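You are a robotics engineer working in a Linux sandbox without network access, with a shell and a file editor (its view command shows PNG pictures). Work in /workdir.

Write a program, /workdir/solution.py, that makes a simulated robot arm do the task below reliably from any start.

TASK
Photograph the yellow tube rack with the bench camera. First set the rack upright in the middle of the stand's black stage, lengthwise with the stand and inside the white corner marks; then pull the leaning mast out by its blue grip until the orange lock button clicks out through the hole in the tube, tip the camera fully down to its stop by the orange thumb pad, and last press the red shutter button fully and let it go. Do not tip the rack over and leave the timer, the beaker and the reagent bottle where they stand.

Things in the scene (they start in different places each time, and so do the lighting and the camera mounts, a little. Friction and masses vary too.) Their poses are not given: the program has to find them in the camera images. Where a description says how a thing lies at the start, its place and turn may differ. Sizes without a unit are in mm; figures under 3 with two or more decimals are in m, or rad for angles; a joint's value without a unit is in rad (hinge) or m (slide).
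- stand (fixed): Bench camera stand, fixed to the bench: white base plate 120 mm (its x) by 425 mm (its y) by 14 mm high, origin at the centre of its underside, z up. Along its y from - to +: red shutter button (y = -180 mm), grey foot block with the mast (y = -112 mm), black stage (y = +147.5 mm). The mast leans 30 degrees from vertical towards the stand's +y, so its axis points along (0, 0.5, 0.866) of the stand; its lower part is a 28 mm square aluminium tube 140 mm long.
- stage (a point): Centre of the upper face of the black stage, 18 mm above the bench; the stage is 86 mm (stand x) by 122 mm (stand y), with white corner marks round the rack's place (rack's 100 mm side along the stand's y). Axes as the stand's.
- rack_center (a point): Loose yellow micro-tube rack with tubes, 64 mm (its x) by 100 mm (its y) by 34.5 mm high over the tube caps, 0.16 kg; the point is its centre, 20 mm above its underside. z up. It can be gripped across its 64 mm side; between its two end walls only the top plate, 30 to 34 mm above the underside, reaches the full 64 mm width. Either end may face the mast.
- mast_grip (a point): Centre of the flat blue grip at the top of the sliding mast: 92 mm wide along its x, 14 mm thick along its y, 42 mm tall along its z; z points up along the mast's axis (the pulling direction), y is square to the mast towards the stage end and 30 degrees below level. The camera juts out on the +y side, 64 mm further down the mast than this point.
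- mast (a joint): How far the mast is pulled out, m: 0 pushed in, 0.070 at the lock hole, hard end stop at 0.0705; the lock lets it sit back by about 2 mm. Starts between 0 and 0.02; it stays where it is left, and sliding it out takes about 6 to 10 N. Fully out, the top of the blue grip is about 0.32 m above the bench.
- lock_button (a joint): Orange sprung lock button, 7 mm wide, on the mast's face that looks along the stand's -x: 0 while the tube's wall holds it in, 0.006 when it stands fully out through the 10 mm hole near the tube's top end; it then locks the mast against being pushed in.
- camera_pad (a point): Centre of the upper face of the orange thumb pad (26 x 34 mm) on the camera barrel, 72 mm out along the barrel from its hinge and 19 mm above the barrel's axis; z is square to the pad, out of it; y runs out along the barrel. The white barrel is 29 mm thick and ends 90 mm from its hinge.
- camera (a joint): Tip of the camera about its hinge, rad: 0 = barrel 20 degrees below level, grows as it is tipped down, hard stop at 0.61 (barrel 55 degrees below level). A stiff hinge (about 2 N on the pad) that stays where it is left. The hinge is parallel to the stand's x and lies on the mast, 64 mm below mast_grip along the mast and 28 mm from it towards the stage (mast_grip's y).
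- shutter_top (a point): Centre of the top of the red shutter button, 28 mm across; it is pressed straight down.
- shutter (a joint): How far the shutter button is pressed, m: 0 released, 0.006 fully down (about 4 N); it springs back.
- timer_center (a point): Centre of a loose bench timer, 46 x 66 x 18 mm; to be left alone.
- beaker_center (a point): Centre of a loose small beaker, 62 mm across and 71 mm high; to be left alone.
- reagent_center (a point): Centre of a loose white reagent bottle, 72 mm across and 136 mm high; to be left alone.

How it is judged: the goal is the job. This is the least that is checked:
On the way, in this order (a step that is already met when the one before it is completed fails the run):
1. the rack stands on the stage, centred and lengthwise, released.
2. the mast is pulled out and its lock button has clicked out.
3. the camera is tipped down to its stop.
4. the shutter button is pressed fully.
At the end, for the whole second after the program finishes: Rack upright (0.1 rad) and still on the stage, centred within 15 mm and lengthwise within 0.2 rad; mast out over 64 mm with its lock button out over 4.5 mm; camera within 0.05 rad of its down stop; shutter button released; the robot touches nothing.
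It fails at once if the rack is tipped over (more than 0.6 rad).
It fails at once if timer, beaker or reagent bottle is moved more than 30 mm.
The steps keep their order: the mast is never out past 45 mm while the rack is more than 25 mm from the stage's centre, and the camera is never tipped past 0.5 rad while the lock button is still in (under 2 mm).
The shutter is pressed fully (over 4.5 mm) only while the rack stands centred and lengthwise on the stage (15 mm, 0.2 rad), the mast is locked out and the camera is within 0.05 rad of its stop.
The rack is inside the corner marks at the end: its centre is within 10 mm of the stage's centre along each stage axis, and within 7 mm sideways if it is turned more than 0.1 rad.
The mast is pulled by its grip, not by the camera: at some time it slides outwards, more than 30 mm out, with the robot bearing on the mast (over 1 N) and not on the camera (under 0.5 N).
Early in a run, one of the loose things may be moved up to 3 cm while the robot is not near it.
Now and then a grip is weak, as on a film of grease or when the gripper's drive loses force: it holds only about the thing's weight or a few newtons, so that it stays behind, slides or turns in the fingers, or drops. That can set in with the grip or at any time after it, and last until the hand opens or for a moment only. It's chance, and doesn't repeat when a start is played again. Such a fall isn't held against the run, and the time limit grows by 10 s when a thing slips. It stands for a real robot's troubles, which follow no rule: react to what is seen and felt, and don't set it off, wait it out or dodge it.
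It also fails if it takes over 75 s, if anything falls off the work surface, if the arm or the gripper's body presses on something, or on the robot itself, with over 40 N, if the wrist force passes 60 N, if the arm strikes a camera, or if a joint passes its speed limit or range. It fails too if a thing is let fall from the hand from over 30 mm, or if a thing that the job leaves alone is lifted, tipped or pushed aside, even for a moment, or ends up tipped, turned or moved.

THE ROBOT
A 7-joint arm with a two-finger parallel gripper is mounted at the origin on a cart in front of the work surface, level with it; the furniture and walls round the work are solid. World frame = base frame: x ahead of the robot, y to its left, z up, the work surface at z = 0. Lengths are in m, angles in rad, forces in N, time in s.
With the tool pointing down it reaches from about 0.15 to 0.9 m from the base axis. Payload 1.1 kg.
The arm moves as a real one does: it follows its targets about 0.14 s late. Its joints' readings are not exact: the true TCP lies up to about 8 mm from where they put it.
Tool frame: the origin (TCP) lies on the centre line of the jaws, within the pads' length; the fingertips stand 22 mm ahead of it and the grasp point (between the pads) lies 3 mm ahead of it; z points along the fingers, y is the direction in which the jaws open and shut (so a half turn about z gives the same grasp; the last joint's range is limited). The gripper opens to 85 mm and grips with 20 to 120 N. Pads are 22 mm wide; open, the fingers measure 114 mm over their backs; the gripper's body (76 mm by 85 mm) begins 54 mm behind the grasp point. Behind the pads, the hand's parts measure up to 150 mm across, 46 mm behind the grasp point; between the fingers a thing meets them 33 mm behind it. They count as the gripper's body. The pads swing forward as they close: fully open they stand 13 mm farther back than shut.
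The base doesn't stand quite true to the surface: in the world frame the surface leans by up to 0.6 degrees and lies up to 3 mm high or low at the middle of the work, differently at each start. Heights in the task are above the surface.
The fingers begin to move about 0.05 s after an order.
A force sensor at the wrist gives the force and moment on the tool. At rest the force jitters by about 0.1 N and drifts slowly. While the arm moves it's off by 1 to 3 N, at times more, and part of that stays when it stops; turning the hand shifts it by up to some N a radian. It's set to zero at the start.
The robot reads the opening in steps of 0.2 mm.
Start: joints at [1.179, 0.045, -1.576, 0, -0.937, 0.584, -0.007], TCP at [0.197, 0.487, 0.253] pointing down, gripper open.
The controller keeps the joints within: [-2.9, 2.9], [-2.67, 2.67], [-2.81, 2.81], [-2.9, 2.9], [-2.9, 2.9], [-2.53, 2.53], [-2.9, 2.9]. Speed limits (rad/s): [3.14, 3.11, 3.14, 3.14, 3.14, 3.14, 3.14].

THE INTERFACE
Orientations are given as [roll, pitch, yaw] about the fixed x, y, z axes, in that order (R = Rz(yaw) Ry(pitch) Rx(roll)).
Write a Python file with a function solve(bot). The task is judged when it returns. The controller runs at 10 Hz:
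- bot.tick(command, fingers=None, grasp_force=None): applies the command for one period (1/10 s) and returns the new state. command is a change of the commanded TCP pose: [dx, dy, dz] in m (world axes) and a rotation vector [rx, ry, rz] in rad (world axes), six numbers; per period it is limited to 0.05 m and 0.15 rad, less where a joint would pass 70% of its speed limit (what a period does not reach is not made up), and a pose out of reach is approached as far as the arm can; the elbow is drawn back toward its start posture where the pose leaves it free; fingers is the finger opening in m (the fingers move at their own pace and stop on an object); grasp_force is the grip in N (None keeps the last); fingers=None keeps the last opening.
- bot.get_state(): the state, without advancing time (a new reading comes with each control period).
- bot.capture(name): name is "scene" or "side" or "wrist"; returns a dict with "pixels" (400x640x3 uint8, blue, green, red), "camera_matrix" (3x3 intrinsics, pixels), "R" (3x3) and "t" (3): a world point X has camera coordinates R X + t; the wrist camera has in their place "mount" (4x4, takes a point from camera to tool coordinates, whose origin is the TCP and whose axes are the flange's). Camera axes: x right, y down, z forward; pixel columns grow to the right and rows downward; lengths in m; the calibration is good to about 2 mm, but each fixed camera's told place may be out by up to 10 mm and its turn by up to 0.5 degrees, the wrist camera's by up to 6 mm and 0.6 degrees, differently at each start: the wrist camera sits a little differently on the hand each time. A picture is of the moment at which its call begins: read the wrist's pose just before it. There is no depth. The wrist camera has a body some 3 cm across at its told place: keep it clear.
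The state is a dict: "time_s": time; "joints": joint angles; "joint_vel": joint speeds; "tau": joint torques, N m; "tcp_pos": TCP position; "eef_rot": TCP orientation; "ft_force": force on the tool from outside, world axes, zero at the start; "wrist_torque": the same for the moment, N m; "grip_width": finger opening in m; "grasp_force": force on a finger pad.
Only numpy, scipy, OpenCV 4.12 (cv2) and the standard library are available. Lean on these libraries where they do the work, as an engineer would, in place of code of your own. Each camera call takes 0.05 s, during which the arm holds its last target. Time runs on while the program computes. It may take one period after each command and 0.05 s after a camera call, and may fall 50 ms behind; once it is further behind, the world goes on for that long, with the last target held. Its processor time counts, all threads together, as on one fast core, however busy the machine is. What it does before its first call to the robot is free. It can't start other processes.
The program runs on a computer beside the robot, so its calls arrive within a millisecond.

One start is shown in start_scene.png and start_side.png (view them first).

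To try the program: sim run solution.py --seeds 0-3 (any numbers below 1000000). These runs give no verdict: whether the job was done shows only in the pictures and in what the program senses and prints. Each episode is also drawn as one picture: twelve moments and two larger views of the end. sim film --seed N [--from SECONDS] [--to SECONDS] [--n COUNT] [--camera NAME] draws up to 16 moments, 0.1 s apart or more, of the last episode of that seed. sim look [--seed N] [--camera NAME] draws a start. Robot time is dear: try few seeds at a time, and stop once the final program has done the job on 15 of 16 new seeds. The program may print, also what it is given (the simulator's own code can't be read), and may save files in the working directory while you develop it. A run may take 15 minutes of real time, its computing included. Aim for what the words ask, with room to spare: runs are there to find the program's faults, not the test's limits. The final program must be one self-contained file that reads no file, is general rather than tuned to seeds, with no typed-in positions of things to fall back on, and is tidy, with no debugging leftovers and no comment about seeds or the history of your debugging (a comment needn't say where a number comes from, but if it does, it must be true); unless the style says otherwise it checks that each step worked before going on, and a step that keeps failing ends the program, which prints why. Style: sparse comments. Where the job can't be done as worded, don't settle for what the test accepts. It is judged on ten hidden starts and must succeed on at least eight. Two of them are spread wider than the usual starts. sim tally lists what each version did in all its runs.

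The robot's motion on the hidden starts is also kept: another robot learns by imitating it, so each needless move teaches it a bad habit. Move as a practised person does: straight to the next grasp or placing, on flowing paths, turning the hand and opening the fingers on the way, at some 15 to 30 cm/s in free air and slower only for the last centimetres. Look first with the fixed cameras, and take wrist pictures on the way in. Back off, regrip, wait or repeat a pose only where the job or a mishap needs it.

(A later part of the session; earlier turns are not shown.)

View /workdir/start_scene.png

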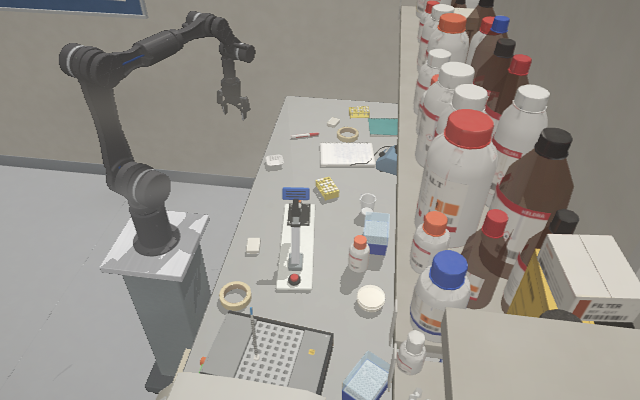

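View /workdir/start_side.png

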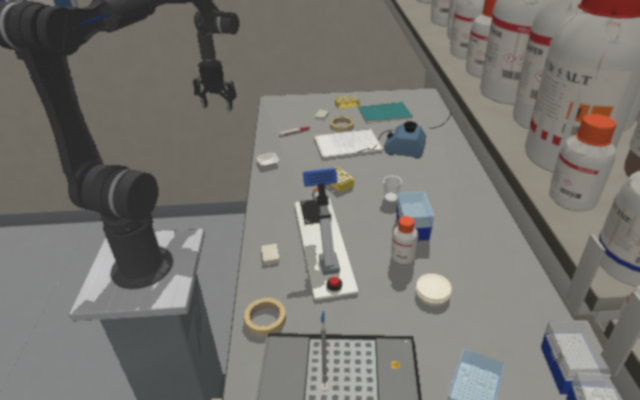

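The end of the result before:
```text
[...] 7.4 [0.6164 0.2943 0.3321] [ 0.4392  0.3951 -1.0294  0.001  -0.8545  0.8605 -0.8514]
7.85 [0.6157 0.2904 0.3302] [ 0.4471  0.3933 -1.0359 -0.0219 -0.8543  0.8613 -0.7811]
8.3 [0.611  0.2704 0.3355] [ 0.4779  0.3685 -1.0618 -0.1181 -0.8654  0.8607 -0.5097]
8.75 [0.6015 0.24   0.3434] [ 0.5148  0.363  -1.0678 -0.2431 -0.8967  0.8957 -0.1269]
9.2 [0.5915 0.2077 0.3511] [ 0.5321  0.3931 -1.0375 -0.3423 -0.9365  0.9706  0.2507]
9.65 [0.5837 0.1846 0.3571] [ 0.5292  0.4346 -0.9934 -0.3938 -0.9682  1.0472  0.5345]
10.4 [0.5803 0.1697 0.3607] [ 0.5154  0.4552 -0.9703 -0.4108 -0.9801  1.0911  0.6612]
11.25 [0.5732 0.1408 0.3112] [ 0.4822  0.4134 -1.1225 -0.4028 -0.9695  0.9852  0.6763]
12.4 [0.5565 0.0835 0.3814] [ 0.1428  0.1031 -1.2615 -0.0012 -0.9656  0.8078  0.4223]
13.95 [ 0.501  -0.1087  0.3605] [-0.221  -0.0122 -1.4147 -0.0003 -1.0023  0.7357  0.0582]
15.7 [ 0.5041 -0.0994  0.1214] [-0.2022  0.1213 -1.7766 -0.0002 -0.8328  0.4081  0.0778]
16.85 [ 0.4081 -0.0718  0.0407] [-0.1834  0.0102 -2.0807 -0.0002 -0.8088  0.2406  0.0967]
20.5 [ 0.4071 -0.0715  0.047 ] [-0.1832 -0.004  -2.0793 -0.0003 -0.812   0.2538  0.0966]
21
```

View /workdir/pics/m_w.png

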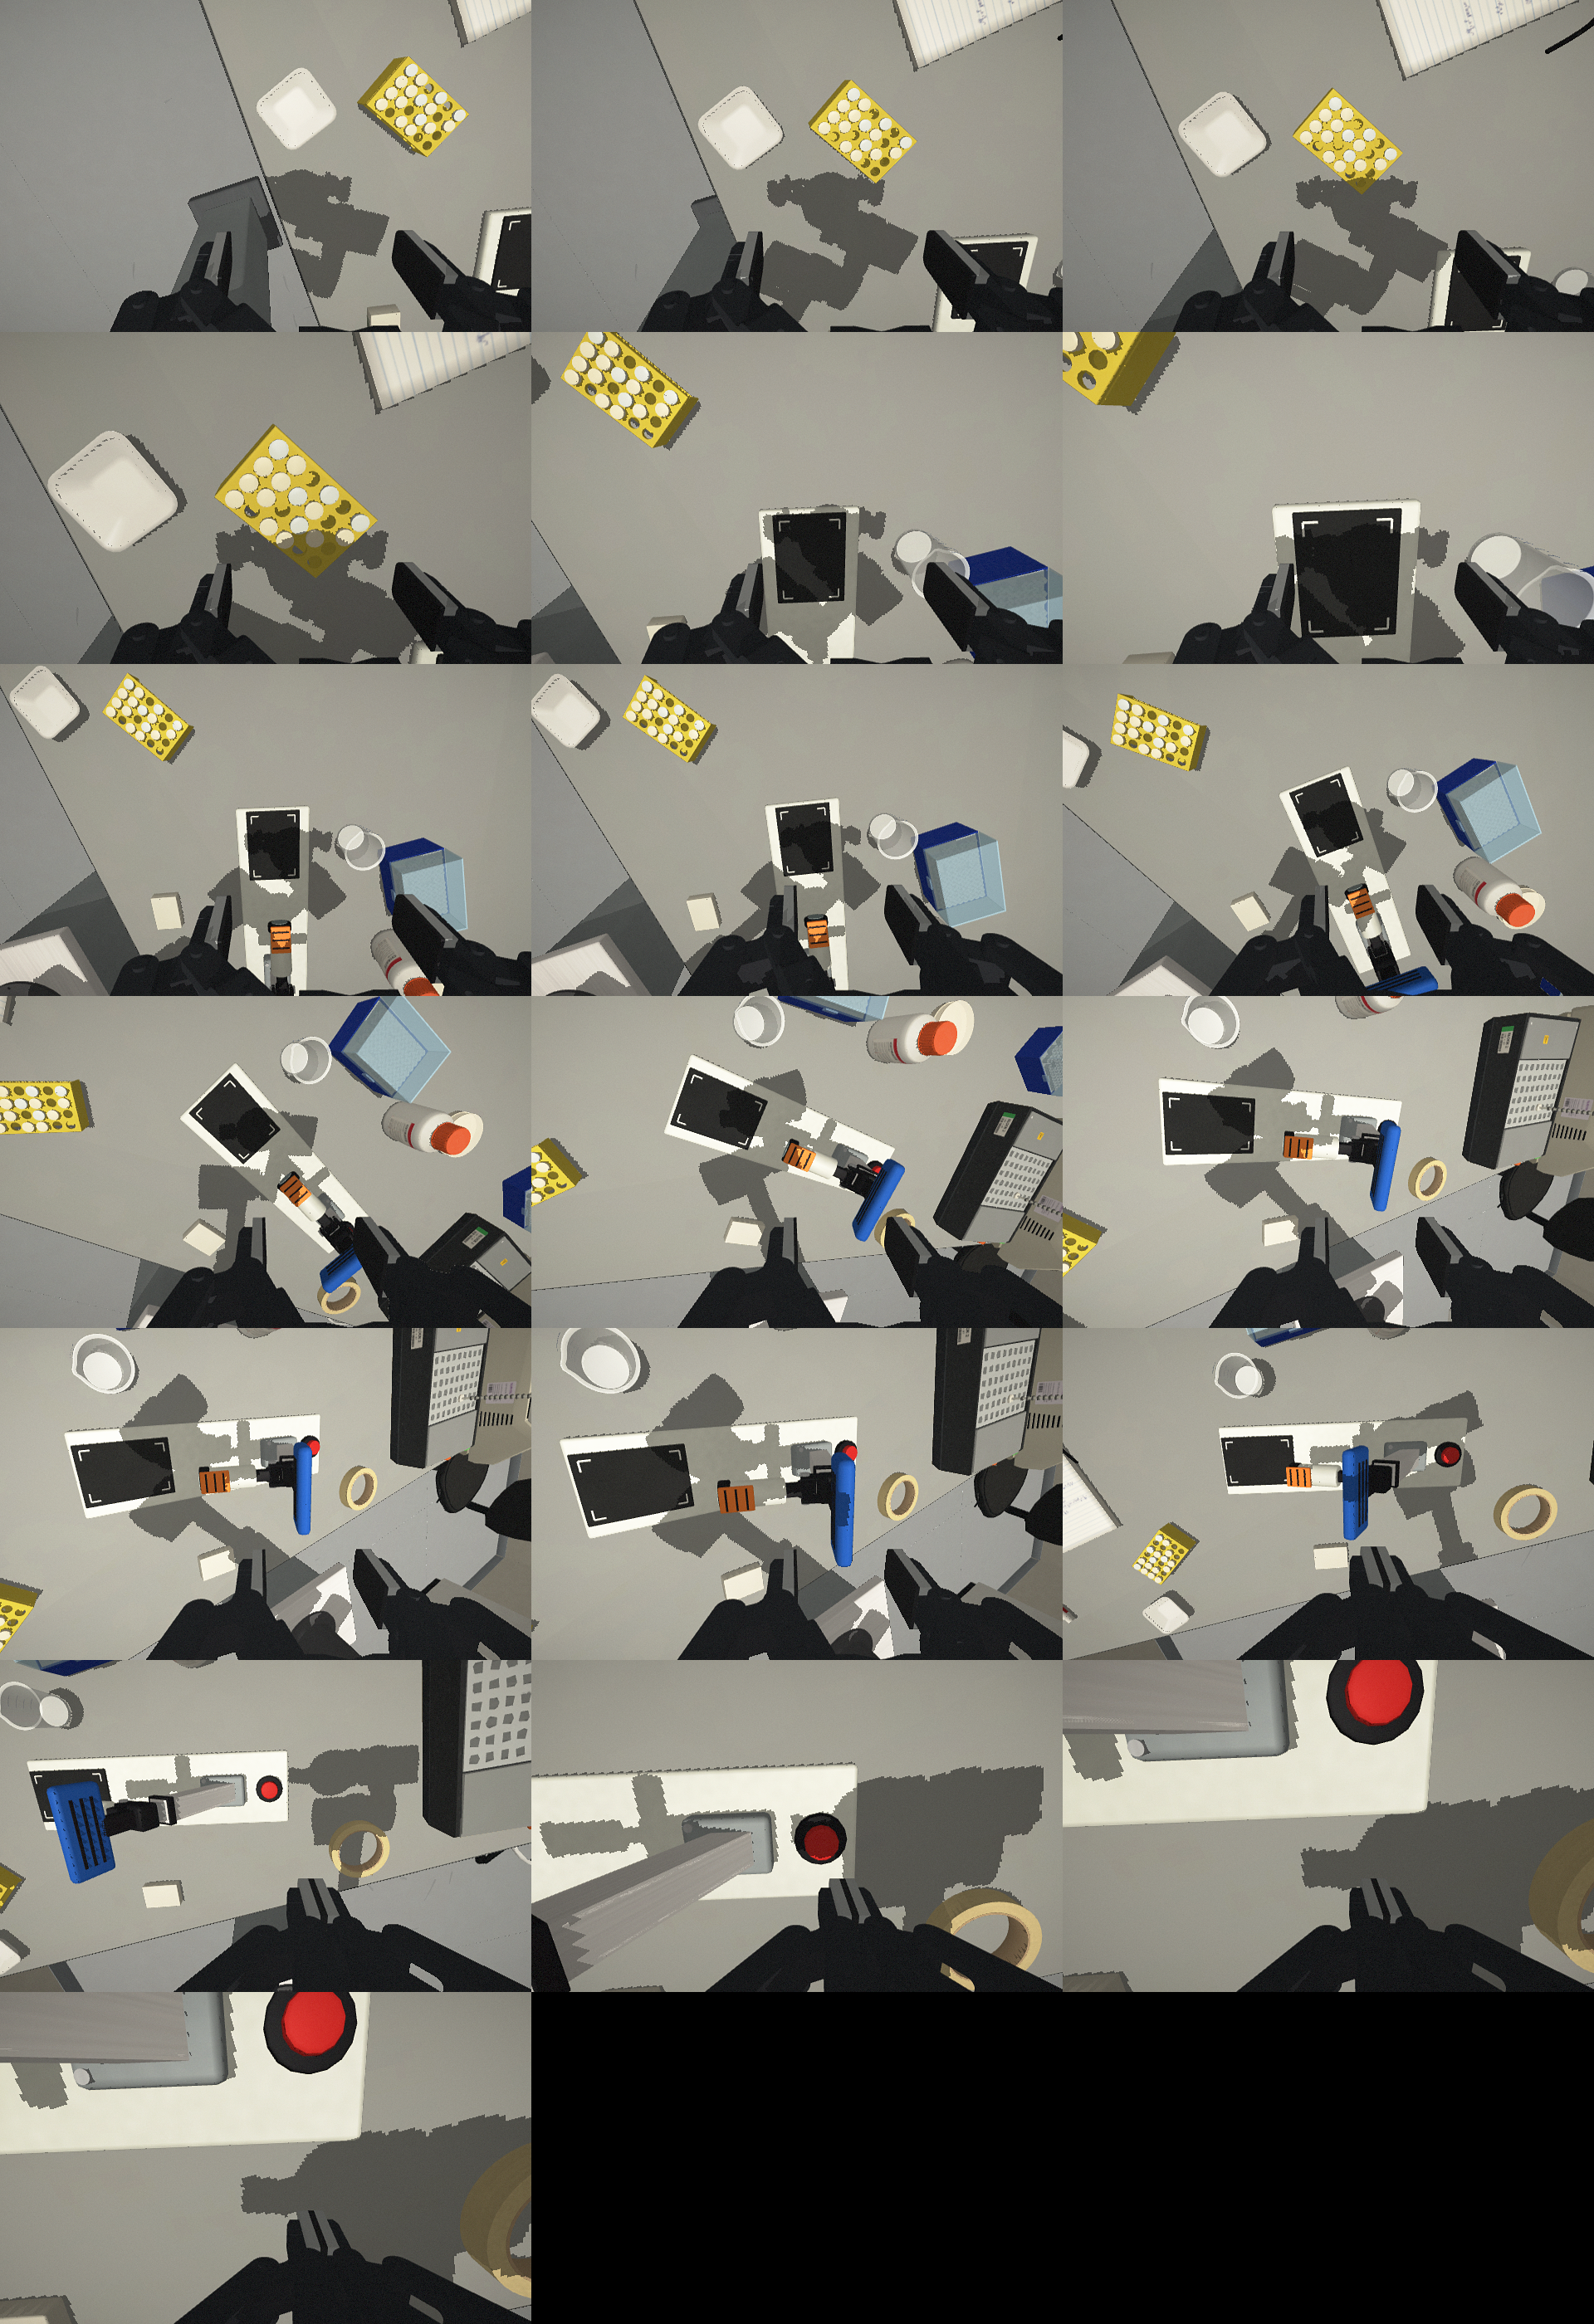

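```bash
cd /workdir; mkdir -p looks; for s in $(seq 12 75); do f=$(sim look --seed $s | sed 's/picture: //'); mv $f looks/$s.png; done; python3 - <<'E'
import cv2,numpy as np
for k in range(2):
    T=[]
    for s in range(12+32*k,44+32*k):
        t=cv2.imread(f'looks/{s}.png')[125:315,235:405]
        t=cv2.resize(t,None,fx=1.4,fy=1.4,interpolation=cv2.INTER_CUBIC);cv2.putText(t,str(s),(2,14),0,.5,(0,0,255));T.append(t)
    cv2.imwrite(f'pics/l{k}.png',np.vstack([np.hstack(T[i:i+8]) for i in range(0,32,8)]))
E
```

View /workdir/pics/l0.png

View /workdir/pics/l1.png

View /workdir/pics/film_13_0.png

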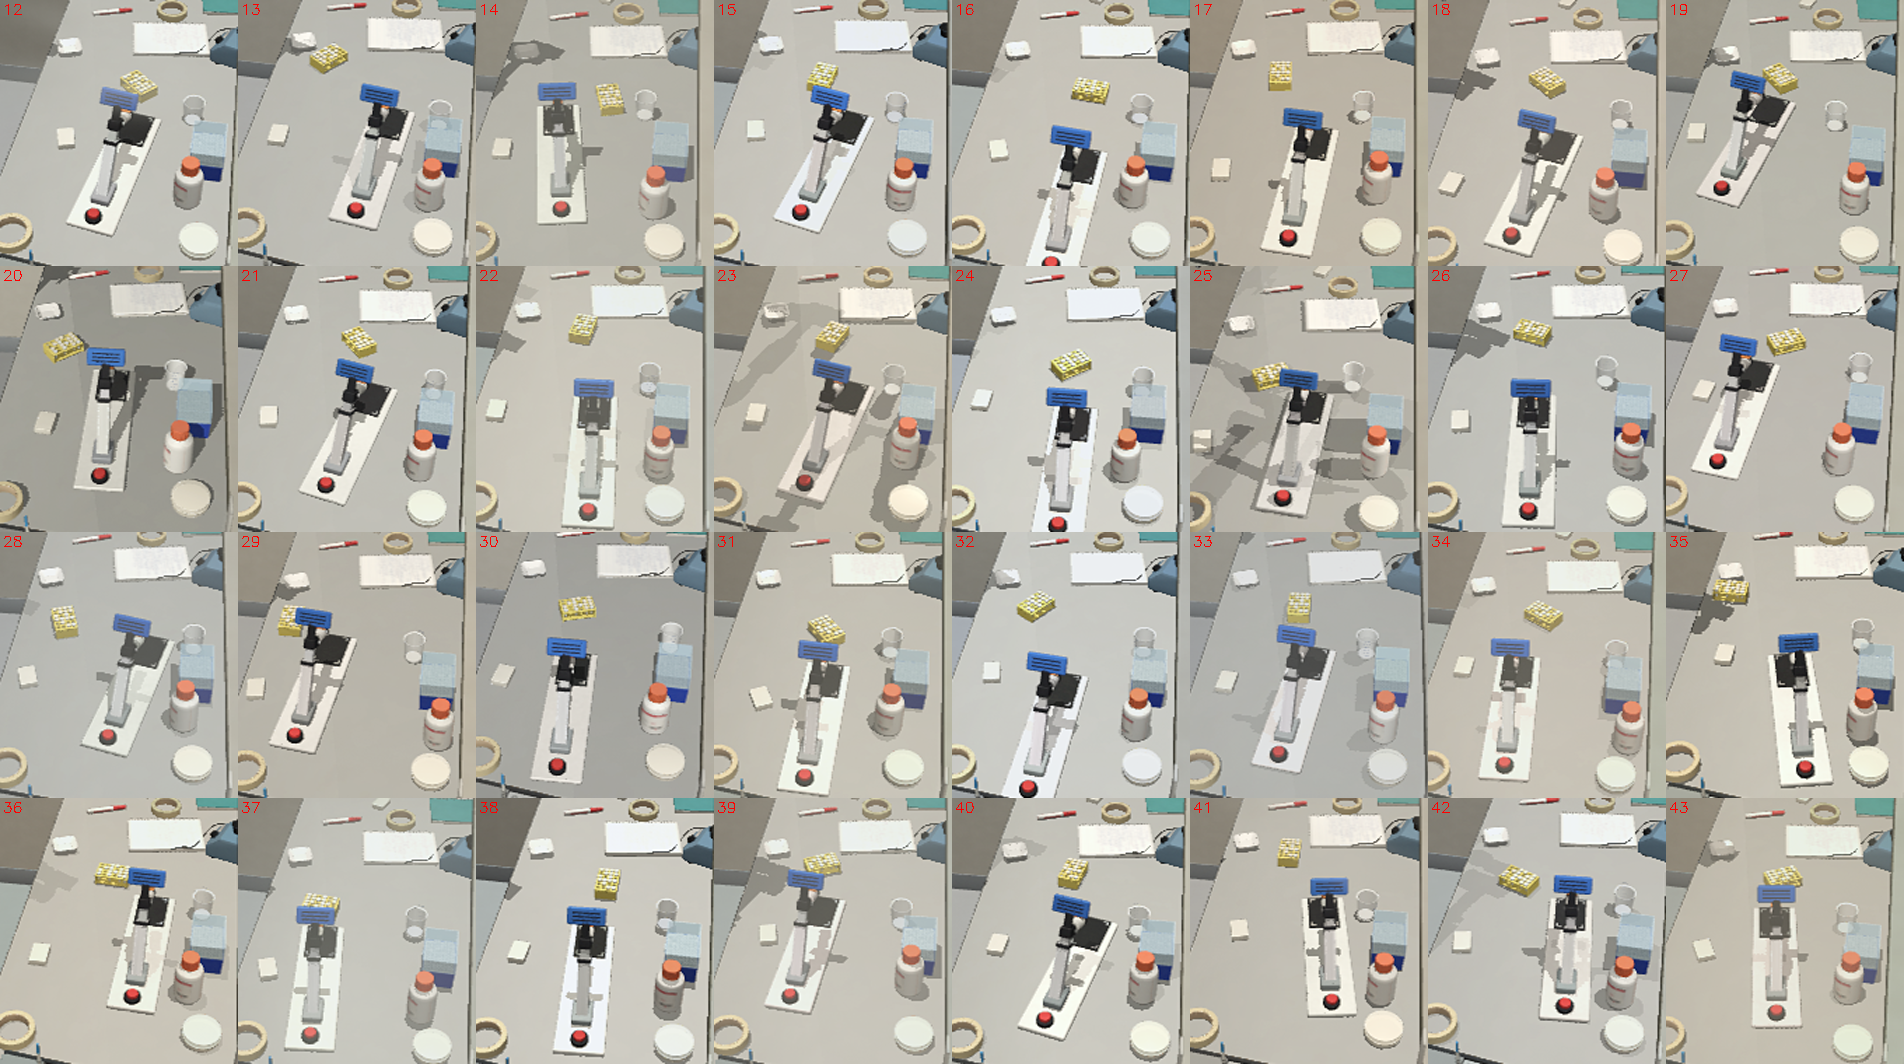

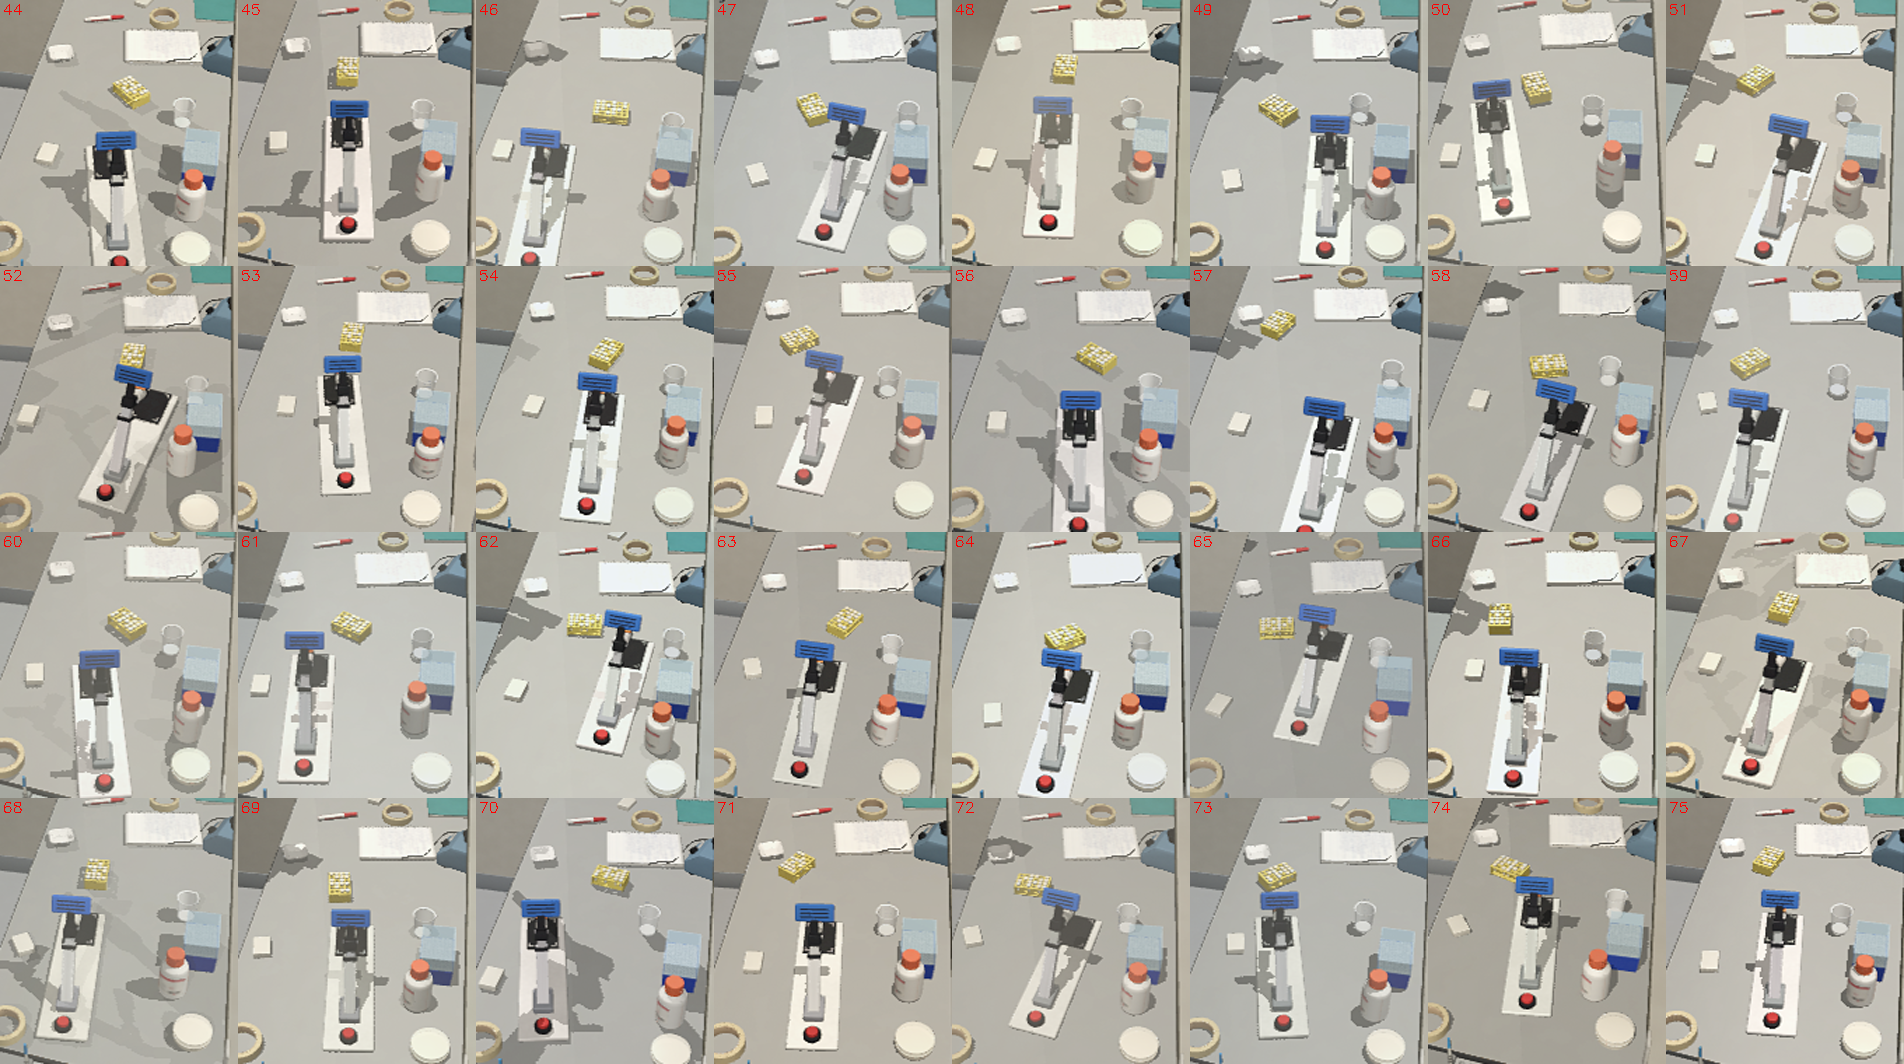

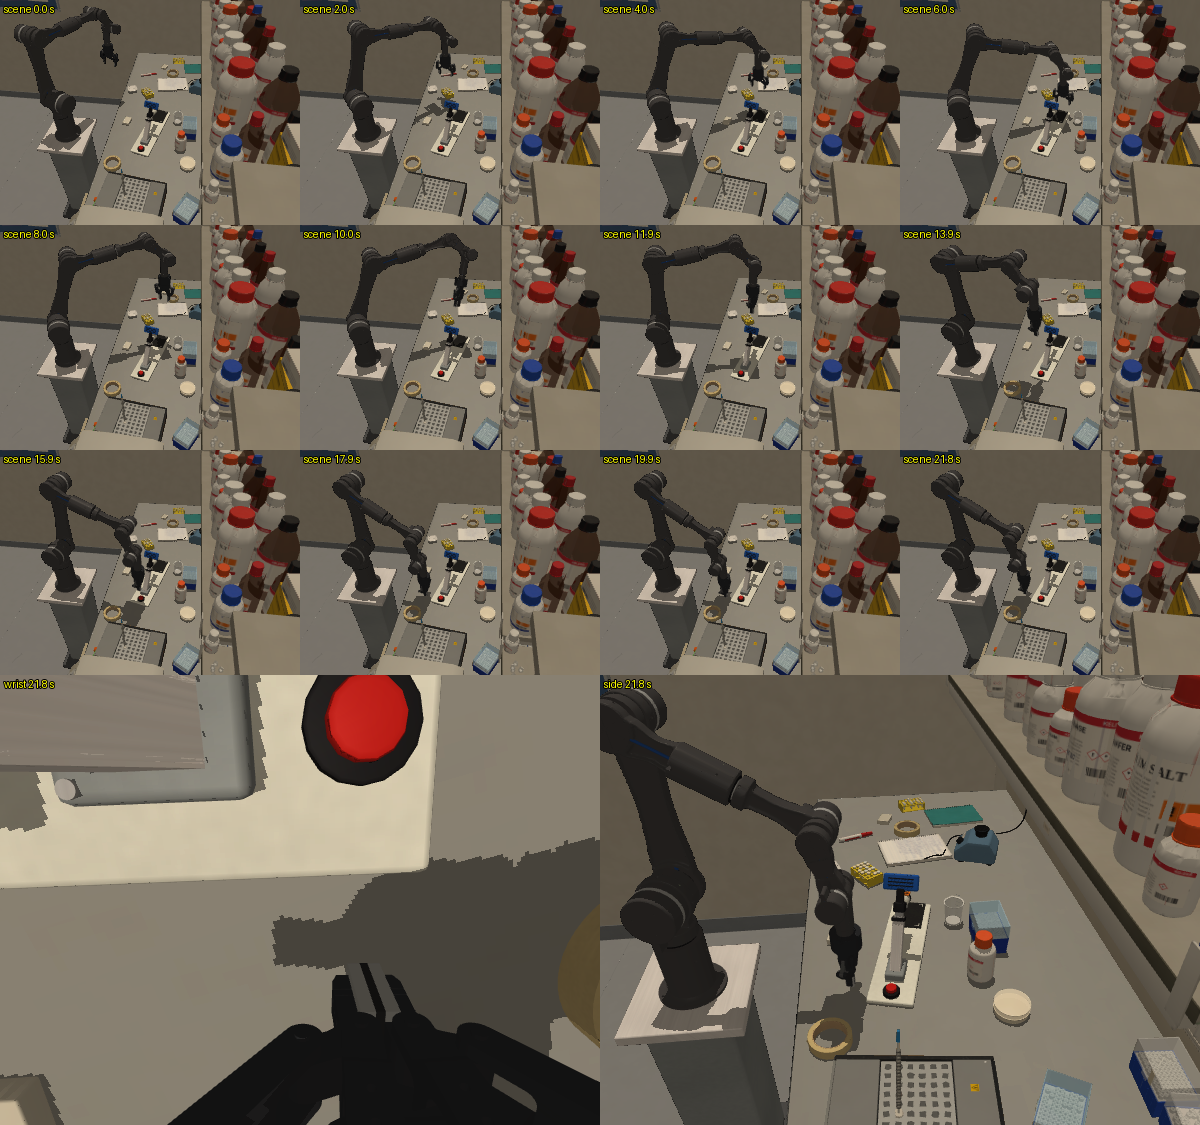

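```bash
cd /workdir; cat > f1.py <<'E'
import pickle,glob,cv2,numpy as np
fs=sorted(glob.glob('data/start_*.pkl'))
T=[]
for f in [fs[i] for i in (0,4,6,9)]:
    c=pickle.load(open(f,'rb'))['wrist'];M=np.linalg.inv(c['mount']);K=c['camera_matrix']
    im=(255*(c['pixels']/255.)**.6).astype(np.uint8)
    im=cv2.resize(im[240:400,190:600],None,fx=4,fy=3*4//3,interpolation=cv2.INTER_CUBIC)
    for x in(-.011,.011):
      for y in(-.04275,.04275,-.04925,.04925):
        for z in (.009,-.0285):
            p=K@(M@[x,y,z,1])[:3];p=p[:2]/p[2]
            cv2.circle(im,(int((p[0]-190+.5)*4),int((p[1]-240+.5)*4)),3,(0,0,255),-1)
    T.append(im[:480])
cv2.imwrite('pics/f.png',np.vstack(T))
E
python3 f1.py
```

View /workdir/pics/f.png

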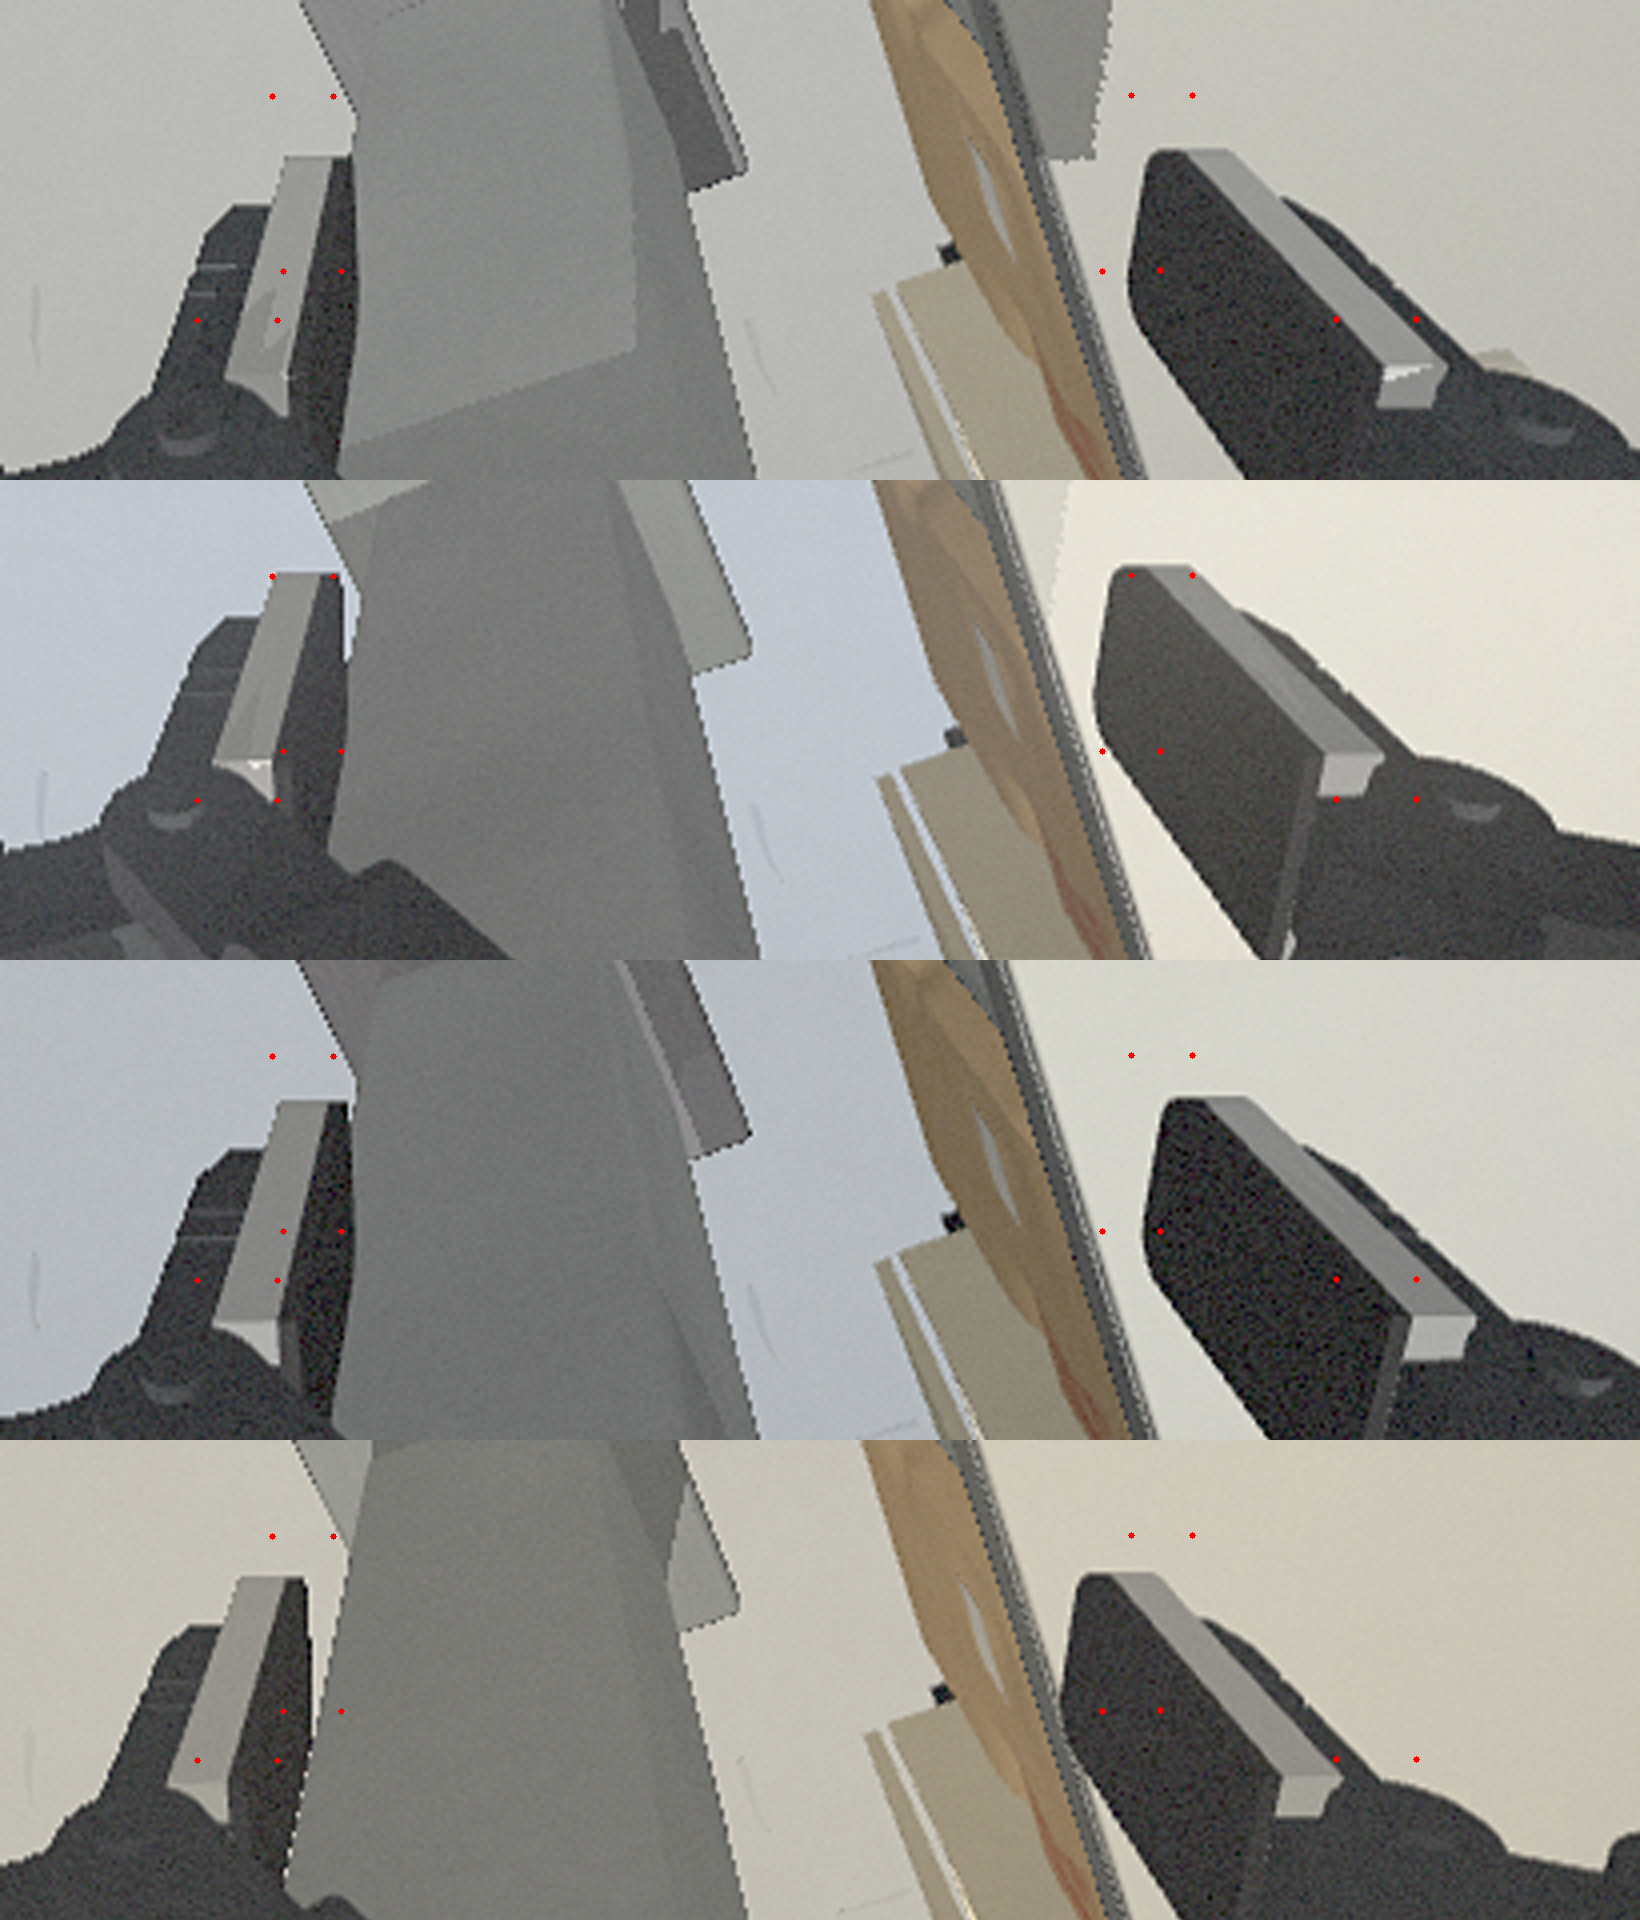

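```bash
cd /workdir; cat > d1.py <<'E'
import pickle,cv2,numpy as np
log,pics=pickle.load(open('data/p2.pkl','rb'))
for k in (5,6,8,9,18,19):
    im=pics[k][1]['pixels'];g=cv2.cvtColor(im,cv2.COLOR_BGR2GRAY)
    cv2.imwrite(f'pics/w{k}.png',im)
# white plate edge in pics 18,19 ; table edge in 5,8
def trace(k,p0,p1,pol,L=8):
    g=cv2.GaussianBlur(cv2.cvtColor(pics[k][1]['pixels'],cv2.COLOR_BGR2GRAY).astype(np.float32),(0,0),1)
    p0,p1=np.array(p0,float),np.array(p1,float);d=(p1-p0)/np.linalg.norm(p1-p0);n=np.array([-d[1],d[0]])
    t=np.linspace(0,1,40);o=np.arange(-L,L,.1)
    P=p0+t[:,None,None]*(p1-p0)+o[None,:,None]*n
    v=cv2.remap(g,P[...,0].astype('f'),P[...,1].astype('f'),cv2.INTER_CUBIC)
    e=o[np.argmin(v,1)] if pol==0 else o[np.argmax(pol*np.gradient(v,axis=1),1)]
    c=np.polyfit(t*2-1,e,2);print(k,'sag px',c[0].round(2),'rms',np.std(e-np.polyval(c,t*2-1)).round(2))
trace(5,(3,90),(140,345),0)
trace(8,(3,95),(128,345),0)
trace(4,(130,3),(260,290),0)
trace(19,(5,112),(430,94),-1)
trace(18,(5,58),(385,41),1)
E
python3 d1.py
```

View /workdir/pics/w5.png

```text
5 sag px 1.42 rms 0.81
8 sag px 0.15 rms 5.72
4 sag px -5.25 rms 5.33
19 sag px -9.38 rms 3.4
18 sag px 2.96 rms 4.62
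```

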